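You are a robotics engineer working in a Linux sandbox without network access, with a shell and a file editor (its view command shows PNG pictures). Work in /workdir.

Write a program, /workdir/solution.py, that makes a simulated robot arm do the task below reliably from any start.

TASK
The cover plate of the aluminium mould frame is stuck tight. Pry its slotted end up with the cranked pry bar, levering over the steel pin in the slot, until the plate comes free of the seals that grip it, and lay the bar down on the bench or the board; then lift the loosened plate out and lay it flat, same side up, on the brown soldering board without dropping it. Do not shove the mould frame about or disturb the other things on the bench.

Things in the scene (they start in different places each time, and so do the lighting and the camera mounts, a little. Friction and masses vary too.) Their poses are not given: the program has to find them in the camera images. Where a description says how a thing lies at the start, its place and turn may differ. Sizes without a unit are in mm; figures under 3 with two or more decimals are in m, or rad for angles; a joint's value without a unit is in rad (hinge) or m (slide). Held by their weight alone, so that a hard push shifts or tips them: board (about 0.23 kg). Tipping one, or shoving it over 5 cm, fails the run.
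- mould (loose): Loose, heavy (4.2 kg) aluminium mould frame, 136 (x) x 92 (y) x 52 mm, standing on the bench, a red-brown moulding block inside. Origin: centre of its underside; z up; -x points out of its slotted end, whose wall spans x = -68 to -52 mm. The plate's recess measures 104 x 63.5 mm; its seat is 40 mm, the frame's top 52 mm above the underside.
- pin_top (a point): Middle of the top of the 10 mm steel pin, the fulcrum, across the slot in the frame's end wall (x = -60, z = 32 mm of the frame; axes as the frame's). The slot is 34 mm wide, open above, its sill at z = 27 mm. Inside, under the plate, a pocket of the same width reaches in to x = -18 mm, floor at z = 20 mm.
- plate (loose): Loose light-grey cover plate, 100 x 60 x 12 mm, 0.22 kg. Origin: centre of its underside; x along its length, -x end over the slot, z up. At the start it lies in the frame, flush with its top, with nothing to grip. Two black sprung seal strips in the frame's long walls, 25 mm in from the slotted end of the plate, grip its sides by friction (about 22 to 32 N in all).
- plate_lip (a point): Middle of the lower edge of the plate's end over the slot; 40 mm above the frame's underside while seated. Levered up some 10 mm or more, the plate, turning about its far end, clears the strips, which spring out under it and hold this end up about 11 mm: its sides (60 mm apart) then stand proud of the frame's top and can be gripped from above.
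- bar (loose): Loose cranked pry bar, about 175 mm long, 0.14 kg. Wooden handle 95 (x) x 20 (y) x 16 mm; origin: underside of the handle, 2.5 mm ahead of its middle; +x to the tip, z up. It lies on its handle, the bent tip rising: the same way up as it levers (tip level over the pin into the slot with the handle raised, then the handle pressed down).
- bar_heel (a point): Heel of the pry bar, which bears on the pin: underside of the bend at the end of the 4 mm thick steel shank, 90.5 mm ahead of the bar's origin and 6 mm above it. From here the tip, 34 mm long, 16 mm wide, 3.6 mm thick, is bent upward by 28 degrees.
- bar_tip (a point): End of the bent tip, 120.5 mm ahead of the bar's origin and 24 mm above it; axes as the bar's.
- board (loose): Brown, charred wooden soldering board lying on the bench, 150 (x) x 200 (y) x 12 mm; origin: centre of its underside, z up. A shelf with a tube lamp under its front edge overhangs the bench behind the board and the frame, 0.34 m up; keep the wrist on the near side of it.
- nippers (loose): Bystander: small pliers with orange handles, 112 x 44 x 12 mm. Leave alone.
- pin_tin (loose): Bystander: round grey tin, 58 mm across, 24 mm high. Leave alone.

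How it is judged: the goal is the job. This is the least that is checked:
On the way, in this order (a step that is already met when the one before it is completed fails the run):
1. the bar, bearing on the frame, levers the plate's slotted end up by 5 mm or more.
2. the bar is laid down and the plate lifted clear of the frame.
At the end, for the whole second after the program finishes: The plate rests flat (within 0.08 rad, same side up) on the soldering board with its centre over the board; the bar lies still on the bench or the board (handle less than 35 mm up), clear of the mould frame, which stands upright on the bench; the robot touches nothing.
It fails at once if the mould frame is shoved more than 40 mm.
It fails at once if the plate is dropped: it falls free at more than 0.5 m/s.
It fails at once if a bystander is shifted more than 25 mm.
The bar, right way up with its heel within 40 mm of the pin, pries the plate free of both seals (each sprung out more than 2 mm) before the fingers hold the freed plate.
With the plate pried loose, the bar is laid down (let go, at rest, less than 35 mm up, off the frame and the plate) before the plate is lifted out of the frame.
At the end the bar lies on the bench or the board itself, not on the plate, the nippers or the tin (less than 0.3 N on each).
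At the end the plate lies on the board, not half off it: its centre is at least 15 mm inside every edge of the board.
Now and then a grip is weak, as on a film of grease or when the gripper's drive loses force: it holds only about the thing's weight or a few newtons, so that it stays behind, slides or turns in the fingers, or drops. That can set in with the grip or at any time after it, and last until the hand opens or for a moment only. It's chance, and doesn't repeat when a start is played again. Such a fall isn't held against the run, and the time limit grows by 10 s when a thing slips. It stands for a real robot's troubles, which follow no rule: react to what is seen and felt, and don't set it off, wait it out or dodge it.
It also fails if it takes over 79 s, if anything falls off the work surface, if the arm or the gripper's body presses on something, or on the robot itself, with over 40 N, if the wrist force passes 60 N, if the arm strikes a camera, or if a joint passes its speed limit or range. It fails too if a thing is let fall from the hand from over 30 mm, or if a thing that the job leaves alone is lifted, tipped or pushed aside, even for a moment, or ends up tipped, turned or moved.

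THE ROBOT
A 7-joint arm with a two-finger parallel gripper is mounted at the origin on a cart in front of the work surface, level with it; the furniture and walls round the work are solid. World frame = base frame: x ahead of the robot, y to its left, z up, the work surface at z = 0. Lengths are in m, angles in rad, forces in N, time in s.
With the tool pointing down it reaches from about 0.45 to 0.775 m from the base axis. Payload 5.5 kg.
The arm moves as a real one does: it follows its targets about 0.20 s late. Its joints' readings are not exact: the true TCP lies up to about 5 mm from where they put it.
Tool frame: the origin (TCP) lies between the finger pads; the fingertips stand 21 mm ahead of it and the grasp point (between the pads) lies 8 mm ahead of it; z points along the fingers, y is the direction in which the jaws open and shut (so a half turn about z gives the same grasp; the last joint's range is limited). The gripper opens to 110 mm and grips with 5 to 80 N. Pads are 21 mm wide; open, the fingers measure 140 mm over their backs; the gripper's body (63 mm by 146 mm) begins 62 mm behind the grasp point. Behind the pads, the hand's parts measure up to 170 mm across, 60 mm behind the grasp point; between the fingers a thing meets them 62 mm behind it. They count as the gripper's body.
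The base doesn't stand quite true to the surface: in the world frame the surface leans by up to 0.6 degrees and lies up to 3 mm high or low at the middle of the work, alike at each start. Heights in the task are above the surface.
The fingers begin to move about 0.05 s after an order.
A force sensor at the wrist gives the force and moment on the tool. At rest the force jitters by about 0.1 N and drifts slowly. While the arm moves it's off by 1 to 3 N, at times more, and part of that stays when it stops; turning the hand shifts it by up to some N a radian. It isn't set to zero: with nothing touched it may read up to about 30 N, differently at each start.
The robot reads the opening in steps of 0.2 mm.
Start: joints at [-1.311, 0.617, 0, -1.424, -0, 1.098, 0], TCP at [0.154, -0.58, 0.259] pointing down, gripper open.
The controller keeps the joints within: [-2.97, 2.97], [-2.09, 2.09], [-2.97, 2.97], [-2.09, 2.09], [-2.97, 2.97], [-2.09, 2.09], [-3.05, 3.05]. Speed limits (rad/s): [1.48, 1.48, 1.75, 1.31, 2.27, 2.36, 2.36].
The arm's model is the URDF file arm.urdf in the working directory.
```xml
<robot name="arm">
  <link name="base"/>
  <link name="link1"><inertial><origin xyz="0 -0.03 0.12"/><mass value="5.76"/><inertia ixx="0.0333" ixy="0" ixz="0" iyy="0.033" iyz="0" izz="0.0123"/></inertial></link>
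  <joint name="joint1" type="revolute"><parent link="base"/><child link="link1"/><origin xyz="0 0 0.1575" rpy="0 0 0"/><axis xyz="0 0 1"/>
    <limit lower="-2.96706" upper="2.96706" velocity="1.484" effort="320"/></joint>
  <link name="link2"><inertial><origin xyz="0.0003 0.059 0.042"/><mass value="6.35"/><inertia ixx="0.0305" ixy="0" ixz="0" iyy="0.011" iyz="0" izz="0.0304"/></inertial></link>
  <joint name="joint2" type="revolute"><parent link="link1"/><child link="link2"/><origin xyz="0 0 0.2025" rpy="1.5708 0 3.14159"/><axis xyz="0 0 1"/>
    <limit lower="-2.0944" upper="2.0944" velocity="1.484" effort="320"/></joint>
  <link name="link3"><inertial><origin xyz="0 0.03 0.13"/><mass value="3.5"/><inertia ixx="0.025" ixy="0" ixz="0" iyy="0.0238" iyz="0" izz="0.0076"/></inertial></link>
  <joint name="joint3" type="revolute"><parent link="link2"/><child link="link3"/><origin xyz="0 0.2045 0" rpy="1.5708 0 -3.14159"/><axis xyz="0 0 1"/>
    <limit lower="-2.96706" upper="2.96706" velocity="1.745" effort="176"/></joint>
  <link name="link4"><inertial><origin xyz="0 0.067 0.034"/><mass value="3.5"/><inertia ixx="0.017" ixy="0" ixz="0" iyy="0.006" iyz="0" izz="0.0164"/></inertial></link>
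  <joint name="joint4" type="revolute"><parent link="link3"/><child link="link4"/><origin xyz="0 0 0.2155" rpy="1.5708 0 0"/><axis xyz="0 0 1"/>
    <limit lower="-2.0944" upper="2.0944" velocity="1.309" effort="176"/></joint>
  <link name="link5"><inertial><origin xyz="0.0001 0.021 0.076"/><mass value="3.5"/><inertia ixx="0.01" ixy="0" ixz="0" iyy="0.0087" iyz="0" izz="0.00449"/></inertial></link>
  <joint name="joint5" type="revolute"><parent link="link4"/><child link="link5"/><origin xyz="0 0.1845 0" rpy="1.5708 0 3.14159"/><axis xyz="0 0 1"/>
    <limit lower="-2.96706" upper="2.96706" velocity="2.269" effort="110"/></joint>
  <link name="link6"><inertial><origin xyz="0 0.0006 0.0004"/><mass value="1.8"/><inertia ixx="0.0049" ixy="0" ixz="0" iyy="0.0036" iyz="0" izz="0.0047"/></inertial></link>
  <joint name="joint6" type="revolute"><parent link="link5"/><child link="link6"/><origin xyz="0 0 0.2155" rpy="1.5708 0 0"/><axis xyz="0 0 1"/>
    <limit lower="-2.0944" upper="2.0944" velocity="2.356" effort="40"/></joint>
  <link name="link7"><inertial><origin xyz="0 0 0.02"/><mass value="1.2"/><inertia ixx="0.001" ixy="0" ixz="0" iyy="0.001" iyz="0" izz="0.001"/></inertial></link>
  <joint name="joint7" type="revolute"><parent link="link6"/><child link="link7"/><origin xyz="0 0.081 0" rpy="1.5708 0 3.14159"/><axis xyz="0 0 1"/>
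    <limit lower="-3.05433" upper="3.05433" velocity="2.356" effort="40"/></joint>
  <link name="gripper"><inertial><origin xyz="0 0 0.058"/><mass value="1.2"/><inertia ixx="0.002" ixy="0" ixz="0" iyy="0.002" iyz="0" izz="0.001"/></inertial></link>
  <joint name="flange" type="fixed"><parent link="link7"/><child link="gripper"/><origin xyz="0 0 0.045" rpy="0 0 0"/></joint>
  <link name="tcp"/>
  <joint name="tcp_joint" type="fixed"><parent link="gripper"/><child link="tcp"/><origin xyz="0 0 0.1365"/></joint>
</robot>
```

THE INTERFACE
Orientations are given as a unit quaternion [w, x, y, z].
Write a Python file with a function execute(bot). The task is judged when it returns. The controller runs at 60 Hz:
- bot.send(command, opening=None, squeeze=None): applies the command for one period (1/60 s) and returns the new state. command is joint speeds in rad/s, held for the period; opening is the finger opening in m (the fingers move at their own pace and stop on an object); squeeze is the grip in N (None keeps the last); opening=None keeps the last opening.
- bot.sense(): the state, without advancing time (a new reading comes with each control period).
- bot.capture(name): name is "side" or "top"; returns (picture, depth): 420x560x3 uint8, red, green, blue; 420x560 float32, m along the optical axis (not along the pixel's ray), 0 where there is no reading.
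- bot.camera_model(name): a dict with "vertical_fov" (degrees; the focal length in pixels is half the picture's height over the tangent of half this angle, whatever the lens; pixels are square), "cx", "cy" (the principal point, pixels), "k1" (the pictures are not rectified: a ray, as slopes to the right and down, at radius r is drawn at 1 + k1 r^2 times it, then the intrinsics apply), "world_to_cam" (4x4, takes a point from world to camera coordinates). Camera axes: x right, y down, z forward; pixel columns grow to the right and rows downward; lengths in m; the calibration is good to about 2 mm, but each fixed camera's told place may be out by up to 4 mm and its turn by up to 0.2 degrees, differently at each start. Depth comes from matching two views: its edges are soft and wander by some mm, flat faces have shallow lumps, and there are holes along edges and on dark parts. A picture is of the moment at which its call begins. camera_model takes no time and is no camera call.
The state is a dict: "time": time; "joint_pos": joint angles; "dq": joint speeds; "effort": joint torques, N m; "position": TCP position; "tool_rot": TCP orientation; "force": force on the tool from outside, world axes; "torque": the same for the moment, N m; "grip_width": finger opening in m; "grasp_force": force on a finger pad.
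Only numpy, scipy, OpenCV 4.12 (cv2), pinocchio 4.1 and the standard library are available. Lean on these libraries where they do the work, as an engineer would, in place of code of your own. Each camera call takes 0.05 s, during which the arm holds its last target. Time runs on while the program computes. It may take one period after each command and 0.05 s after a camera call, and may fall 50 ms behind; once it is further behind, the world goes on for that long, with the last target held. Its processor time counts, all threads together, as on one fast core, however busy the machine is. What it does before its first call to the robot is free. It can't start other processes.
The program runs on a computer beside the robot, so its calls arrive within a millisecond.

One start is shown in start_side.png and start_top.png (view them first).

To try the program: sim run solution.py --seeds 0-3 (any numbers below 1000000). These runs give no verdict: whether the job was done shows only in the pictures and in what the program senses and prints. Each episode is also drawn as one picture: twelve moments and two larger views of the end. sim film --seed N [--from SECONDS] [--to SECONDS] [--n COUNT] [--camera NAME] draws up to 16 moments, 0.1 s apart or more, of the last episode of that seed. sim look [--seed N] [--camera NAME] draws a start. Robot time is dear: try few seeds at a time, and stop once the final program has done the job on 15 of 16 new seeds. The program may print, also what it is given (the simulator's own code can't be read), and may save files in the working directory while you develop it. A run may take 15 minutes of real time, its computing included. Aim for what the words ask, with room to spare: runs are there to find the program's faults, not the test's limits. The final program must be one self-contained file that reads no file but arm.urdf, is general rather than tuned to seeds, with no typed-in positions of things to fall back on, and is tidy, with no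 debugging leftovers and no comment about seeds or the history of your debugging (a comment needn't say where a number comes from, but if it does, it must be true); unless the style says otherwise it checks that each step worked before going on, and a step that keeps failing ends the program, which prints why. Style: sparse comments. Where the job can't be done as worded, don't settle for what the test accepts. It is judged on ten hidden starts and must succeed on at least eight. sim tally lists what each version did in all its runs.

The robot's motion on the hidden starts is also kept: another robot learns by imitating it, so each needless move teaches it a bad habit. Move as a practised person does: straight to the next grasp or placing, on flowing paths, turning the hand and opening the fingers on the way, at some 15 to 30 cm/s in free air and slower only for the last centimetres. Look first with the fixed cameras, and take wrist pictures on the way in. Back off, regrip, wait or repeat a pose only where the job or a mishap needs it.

View /workdir/start_side.png

View /workdir/start_top.png

```bash
cd /workdir; ls -la; cat arm.urdf | head -5; sim --help; sim run --help; sim film --help; sim look --help; nproc; python3 -c "import matplotlib; print('mpl')"
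```

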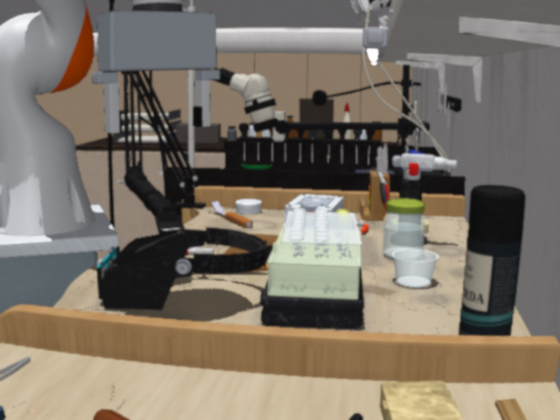

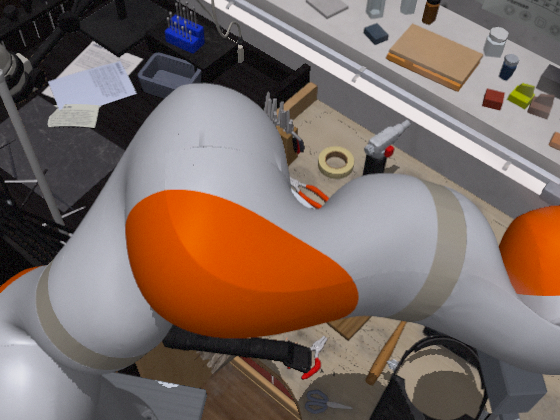

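```text
total 680
drwxr-xr-x  3 agent agent   4096 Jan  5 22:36 .
drwxr-xr-x 23 root  root    4096 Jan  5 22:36 ..
-rw-r--r--  1 agent agent   3287 Jan  1  1970 arm.urdf
drwxr-xr-x  2 agent agent   4096 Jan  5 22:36 pics
-rw-r--r--  1 agent agent 288674 Jan  1  1970 start_side.png
-rw-r--r--  1 agent agent 388955 Jan  1  1970 start_top.png
<robot name="arm">
  <link name="base"/>
  <link name="link1"><inertial><origin xyz="0 -0.03 0.12"/><mass value="5.76"/><inertia ixx="0.0333" ixy="0" ixz="0" iyy="0.033" iyz="0" izz="0.0123"/></inertial></link>
  <joint name="joint1" type="revolute"><parent link="base"/><child link="link1"/><origin xyz="0 0 0.1575" rpy="0 0 0"/><axis xyz="0 0 1"/>
    <limit lower="-2.96706" upper="2.96706" velocity="1.484" effort="320"/></joint>
usage: sim [-h] {run,look,film,tally} ...

positional arguments:
  {run,look,film,tally}

options:
  -h, --help            show this help message and exit
usage: sim run [-h] [--seeds SEEDS] [--film] program

positional arguments:
  program

options:
  -h, --help     show this help message and exit
  --seeds SEEDS
  --film
usage: sim film [-h] [--seed SEED] [--from START] [--to STOP] [--n N]
                [--camera CAMERA]

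options:
  -h, --help       show this help message and exit
  --seed SEED
  --from START
  --to STOP
  --n N
  --camera CAMERA
usage: sim look [-h] [--seed SEED] [--camera CAMERA]

options:
  -h, --help       show this help message and exit
  --seed SEED
  --camera CAMERA
4
Traceback (most recent call last):
  File "<string>", line 1, in <module>
    import matplotlib; print('mpl')
    ^^^^^^^^^^^^^^^^^
ModuleNotFoundError: No module named 'matplotlib'
```

```bash
cd /workdir; sim look --seed 1; sim look --seed 2 --camera top; sim look --seed 2 --camera foo; ls pics; sim tally
```

```text
picture: /workdir/pics/look_1.png
picture: /workdir/pics/look_2.png
look_1.png
look_2.png
no runs yet
refused: cameras: side, top
```

View /workdir/pics/look_1.png

View /workdir/pics/look_2.png

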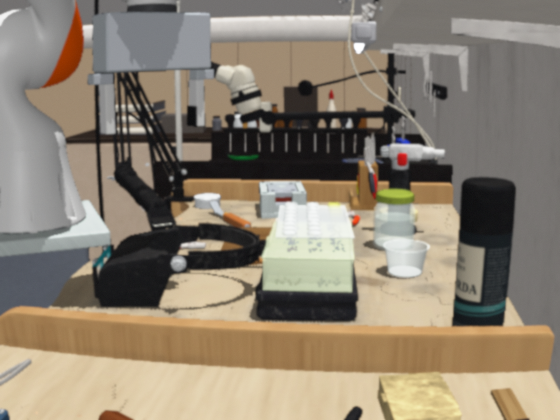

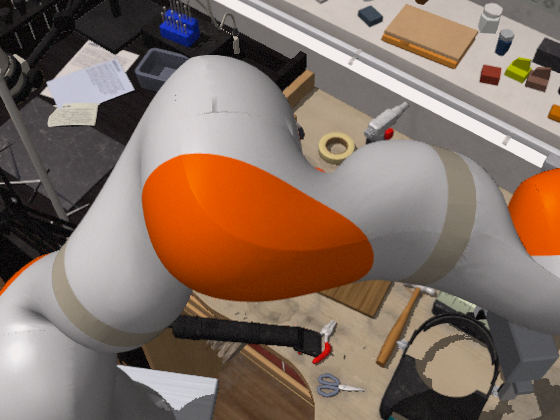

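```bash
mkdir -p /workdir/dev && cd /workdir && cat > dev/p0.py <<'E'
import numpy as np, pickle, time
def execute(bot):
    d={}
    for n in ("side","top"):
        m=bot.camera_model(n); print(n,m); print(np.linalg.inv(np.array(m["world_to_cam"])))
        d[n]=(m,)+tuple(bot.capture(n))
    print(bot.sense())
    pickle.dump(d,open("dev/p0.pkl","wb"))
E
sim run dev/p0.py --seeds 0; ls dev pics
```

```text
seed 0: ran (1.4 s)
  peaks (forces smoothed over 0.04 s; joint_speed as a share of its limit): {'wrist_N': 0.03, 'joint_speed': 0.0}
  printed:
    side {'vertical_fov': 34.94400404581756, 'cx': 271.3347464388146, 'cy': 200.90844683791184, 'k1': -0.3334541992261146, 'world_to_cam': array([[ 0.91740185, -0.39778792, -0.01177346, -0.5133249 ],
           [-0.08358737, -0.16368095, -0.98296577,  0.06250555],
           [ 0.38908482,  0.90275872, -0.18341125,  1.35078858],
           [ 0.        ,  0.        ,  0.        ,  1.        ]])}
    [[ 0.91740185 -0.08358737  0.38908482 -0.04942145]
     [-0.39778792 -0.16368095  0.90275872 -1.41339965]
     [-0.01177346 -0.98296577 -0.18341125  0.30314703]
     [ 0.          0.          0.          1.        ]]
    top {'vertical_fov': 34.09058846532213, 'cx': 274.37549403669044, 'cy': 222.0135121058593, 'k1': -0.043678911495264205, 'world_to_cam': array([[ 0.16828456, -0.98566386,  0.01212699, -0.28115782],
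           [-0.80052312, -0.143833  , -0.58178587,  0.3869486 ],
           [ 0.57518956,  0.08819764, -0.81325159,  1.10634871],
           [ 0.        ,  0.        ,  0.        ,  1.        ]])}
    [[ 0.16828456 -0.80052312  0.57518956 -0.2792844 ]
     [-0.98566386 -0.143833    0.08819764 -0.31904847]
     [ 0.01212699 -0.58178587 -0.81325159  1.12827067]
     [ 0.          0.          0.          1.        ]]
    {'time': 0.1, 'joint_pos': array([-1.31099399e+00,  6.17304646e-01, -1.18901723e-06, -1.42439630e+00,
            9.80903509e-06,  1.09830242e+00,  6.12301926e-06]), 'dq': array([ 5.49210354e-04,  3.74968258e-04, -8.05658234e-04,  9.91250041e-05,
            1.04801088e-03,  8.19210024e-06, -1.19803676e-04]), 'effort': array([-3.10018932e-01, -6.04631010e+01, -6.40942820e-01,  2.45568634e+01,
           -6.44054812e-01,  3.82245929e-02,  7.10221915e-03]), 'position': array([ 0.15413351, -0.57985729,  0.25850875]), 'tool_rot': array([ 6.32404893e-04,  6.09557693e-01,  7.92741312e-01, -4.81185754e-04]), 'force': array([ 2.93608477,  5.28184465, -8.88288897]), 'torque': array([ 0.17708152, -0.19322818, -0.06091266]), 'grasp_force': 0.0, 'grip_width': 0.110442}
1 run
dev:
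p0.pkl
p0.py

pics:
look_1.png
look_2.png
```

```bash
cd /workdir && cat > dev/u.py <<'E'
import numpy as np, cv2, pickle
def rays(m):
    f=210/np.tan(np.radians(m['vertical_fov'])/2)
    u,v=np.meshgrid(np.arange(560),np.arange(420))
    xd=(u-m['cx'])/f; yd=(v-m['cy'])/f
    x,y=xd.copy(),yd.copy()
    for _ in range(30):
        s=1+m['k1']*(x*x+y*y); x=xd/s;y=yd/s
    return np.dstack([x,y,np.ones_like(x)])
def cloud(m,d):
    T=np.linalg.inv(m['world_to_cam'])
    return (rays(m)*d[...,None])@T[:3,:3].T+T[:3,3]
def proj(m,P):
    T=m['world_to_cam'];c=P@T[:3,:3].T+T[:3,3]
    f=210/np.tan(np.radians(m['vertical_fov'])/2)
    xy=c[...,:2]/c[...,2:]
    return xy*(1+m['k1']*(xy**2).sum(-1,keepdims=True))*f+[m['cx'],m['cy']]
def ortho(views,x0=-0.2,x1=1.0,y0=-1.0,y1=0.6,s=700):
    H=int((x1-x0)*s);W=int((y1-y0)*s)
    im=np.zeros((H,W,3),np.uint8)
    P=np.vstack([cloud(m,d)[d>0] for m,c,d in views]);C=np.vstack([c[d>0] for m,c,d in views])
    o=np.argsort(P[:,2]);P=P[o];C=C[o]
    r=((x1-P[:,0])*s).astype(int);c=((y1-P[:,1])*s).astype(int)
    k=(r>=0)&(r<H-1)&(c>=0)&(c<W-1)&(P[:,2]<0.45)&(P[:,2]>-0.05)
    for a in(0,1):
        for b in (0,1): im[r[k]+a,c[k]+b]=C[k][:,::-1]
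    for x in np.arange(x0,x1,0.1):
        cv2.line(im,(0,int((x1-x)*s)),(W,int((x1-x)*s)),(0,120,0),1);cv2.putText(im,"%.1f"%x,(0,int((x1-x)*s)),0,0.4,(0,255,0))
    for y in np.arange(y0,y1,0.1):
        cv2.line(im,(int((y1-y)*s),0),(int((y1-y)*s),H),(0,120,0),1);cv2.putText(im,"%.1f"%y,(int((y1-y)*s),12),0,0.4,(0,255,0))
    return im
E
cd dev; python3 -c "
from u import *
d=pickle.load(open('p0.pkl','rb'))
cv2.imwrite('o.png',ortho([d['side'],d['top']]))"
```

View /workdir/dev/o.png

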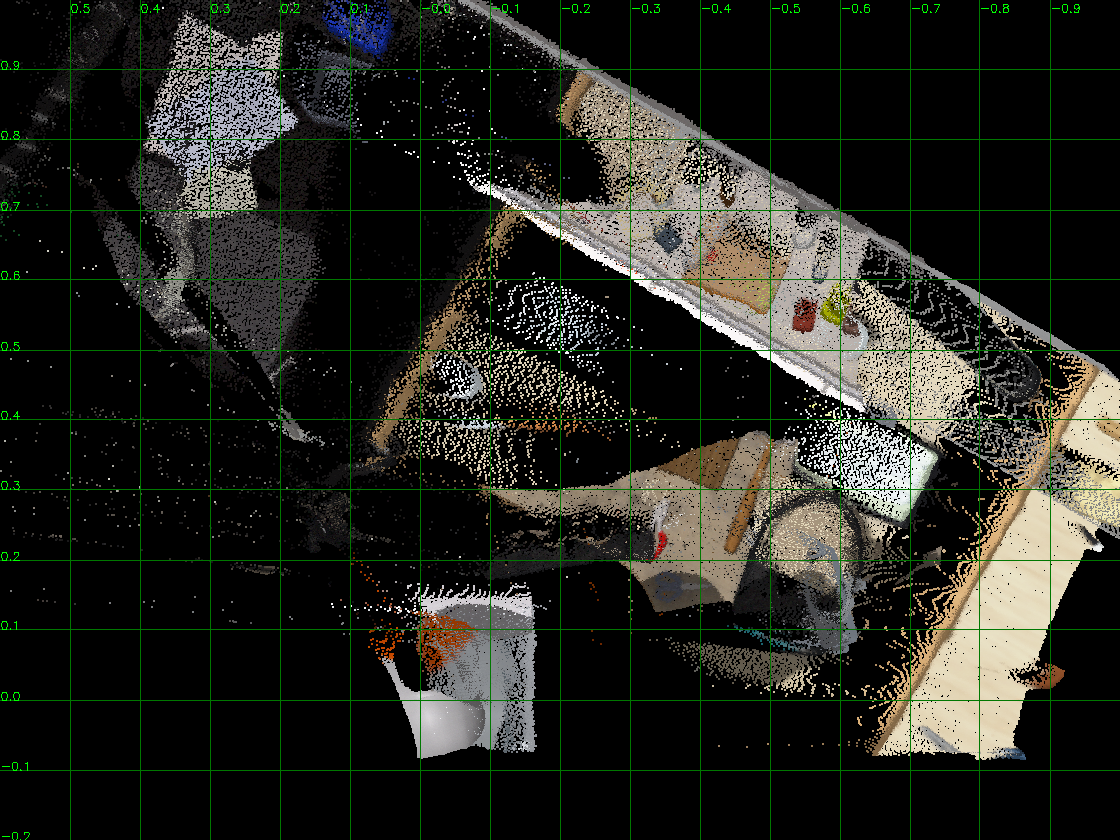

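```bash
cd /workdir && cat > dev/p1.py <<'E'
import numpy as np, pickle, time, os
def execute(bot):
    d={'side':(bot.camera_model('side'),)+tuple(bot.capture('side')),'tops':[]}
    m=bot.camera_model('top')
    for goal in (-1.311,-1.0,-0.7,-0.45,-0.2,0.0):
        q0=bot.sense()['joint_pos'][0]
        n=50
        for i in range(n):
            v=np.zeros(7); v[0]=(goal-q0)*60/n*(1-np.cos(2*np.pi*(i+.5)/n)); bot.send(v)
        for i in range(25): s=bot.send(np.zeros(7))
        d['tops'].append((s,(m,)+tuple(bot.capture('top'))))
    d['more']=[(m,)+tuple(bot.capture('top')) for i in range(3)]
    d['side2']=[(bot.camera_model('side'),)+tuple(bot.capture('side')) for i in range(2)]
    k=0
    while os.path.exists(f"dev/s{k}.pkl"):k+=1
    pickle.dump(d,open(f"dev/s{k}.pkl","wb")); print(k)
E
for s in 0 1 2 3; do sim run dev/p1.py --seeds $s; done; cd dev;  python3 -c "
from u import *
d=pickle.load(open('s0.pkl','rb'))
ims=[t[1][1][...,::-1] for t in d['tops']]
cv2.imwrite('o.png',np.vstack([np.hstack(ims[:3]),np.hstack(ims[3:])]))"
```

View /workdir/dev/o.png

```text
seed 0: ran (9.4 s)
  peaks (forces smoothed over 0.04 s; joint_speed as a share of its limit): {'wrist_N': 3.08, 'joint_speed': 0.44}
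  printed:
    0
seed 0 drawn, picture: /workdir/pics/film_2_0.png
1 run
seed 1: ran (9.4 s)
  peaks (forces smoothed over 0.04 s; joint_speed as a share of its limit): {'wrist_N': 3.08, 'joint_speed': 0.44}
  printed:
    1
seed 1 drawn, picture: /workdir/pics/film_3_1.png
1 run
seed 2: ran (9.4 s)
  peaks (forces smoothed over 0.04 s; joint_speed as a share of its limit): {'wrist_N': 3.08, 'joint_speed': 0.44}
  printed:
    2
seed 2 drawn, picture: /workdir/pics/film_4_2.png
1 run
seed 3: ran (9.4 s)
  peaks (forces smoothed over 0.04 s; joint_speed as a share of its limit): {'wrist_N': 3.08, 'joint_speed': 0.44}
  printed:
    3
seed 3 drawn, picture: /workdir/pics/film_5_3.png
1 run
```

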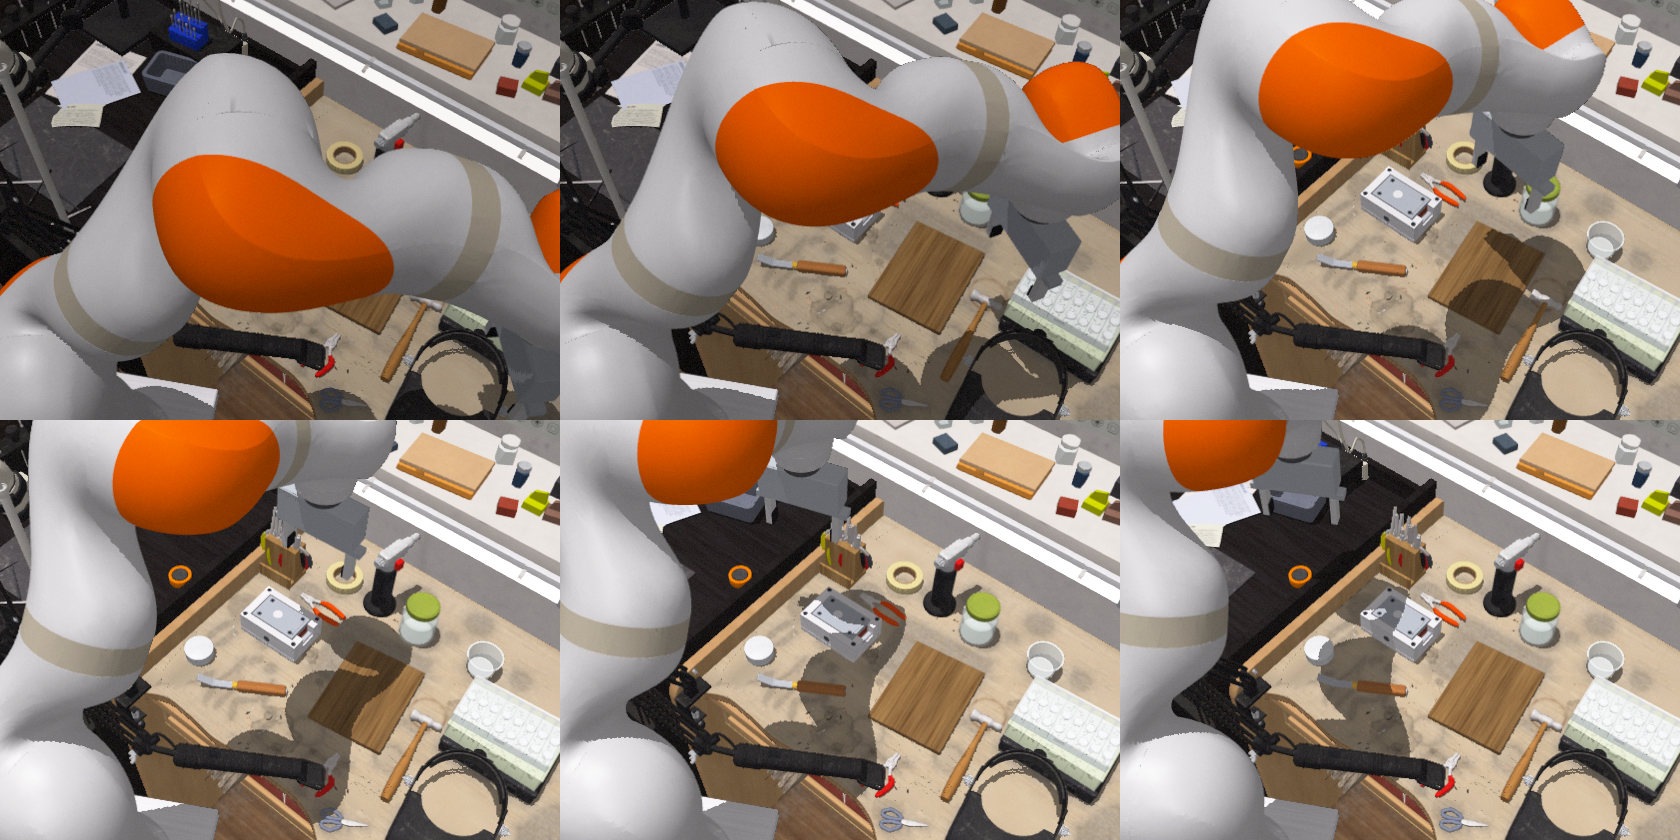

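```bash
cd /workdir/dev;  python3 -c "
from u import *
ims=[];z=[];sd=[]
for k in range(4):
    d=pickle.load(open(f's{k}.pkl','rb'))
    im=d['tops'][2][1][1][...,::-1]
    ims.append(cv2.resize(im[130:350,160:460],None,fx=3,fy=3,interpolation=cv2.INTER_CUBIC))
    m,c,dd=d['tops'][2][1]
    h=cloud(m,dd)[...,2]
    zi=cv2.applyColorMap(np.clip((h+0.01)/0.075*255,0,255).astype(np.uint8),cv2.COLORMAP_TURBO);zi[dd==0]=0
    z.append(cv2.resize(zi[130:350,160:460],None,fx=3,fy=3,interpolation=cv2.INTER_NEAREST))
    sd.append(cv2.resize(d['side'][1][160:270,180:400,::-1],None,fx=4,fy=4,interpolation=cv2.INTER_CUBIC))
for n,a in (('o',ims),('z',z),('sd',sd)):cv2.imwrite(n+'.png',np.vstack([np.hstack(a[:2]),np.hstack(a[2:])]))"
```

View /workdir/dev/o.png

View /workdir/dev/z.png

View /workdir/dev/sd.png

View /workdir/pics/film_2_0.png

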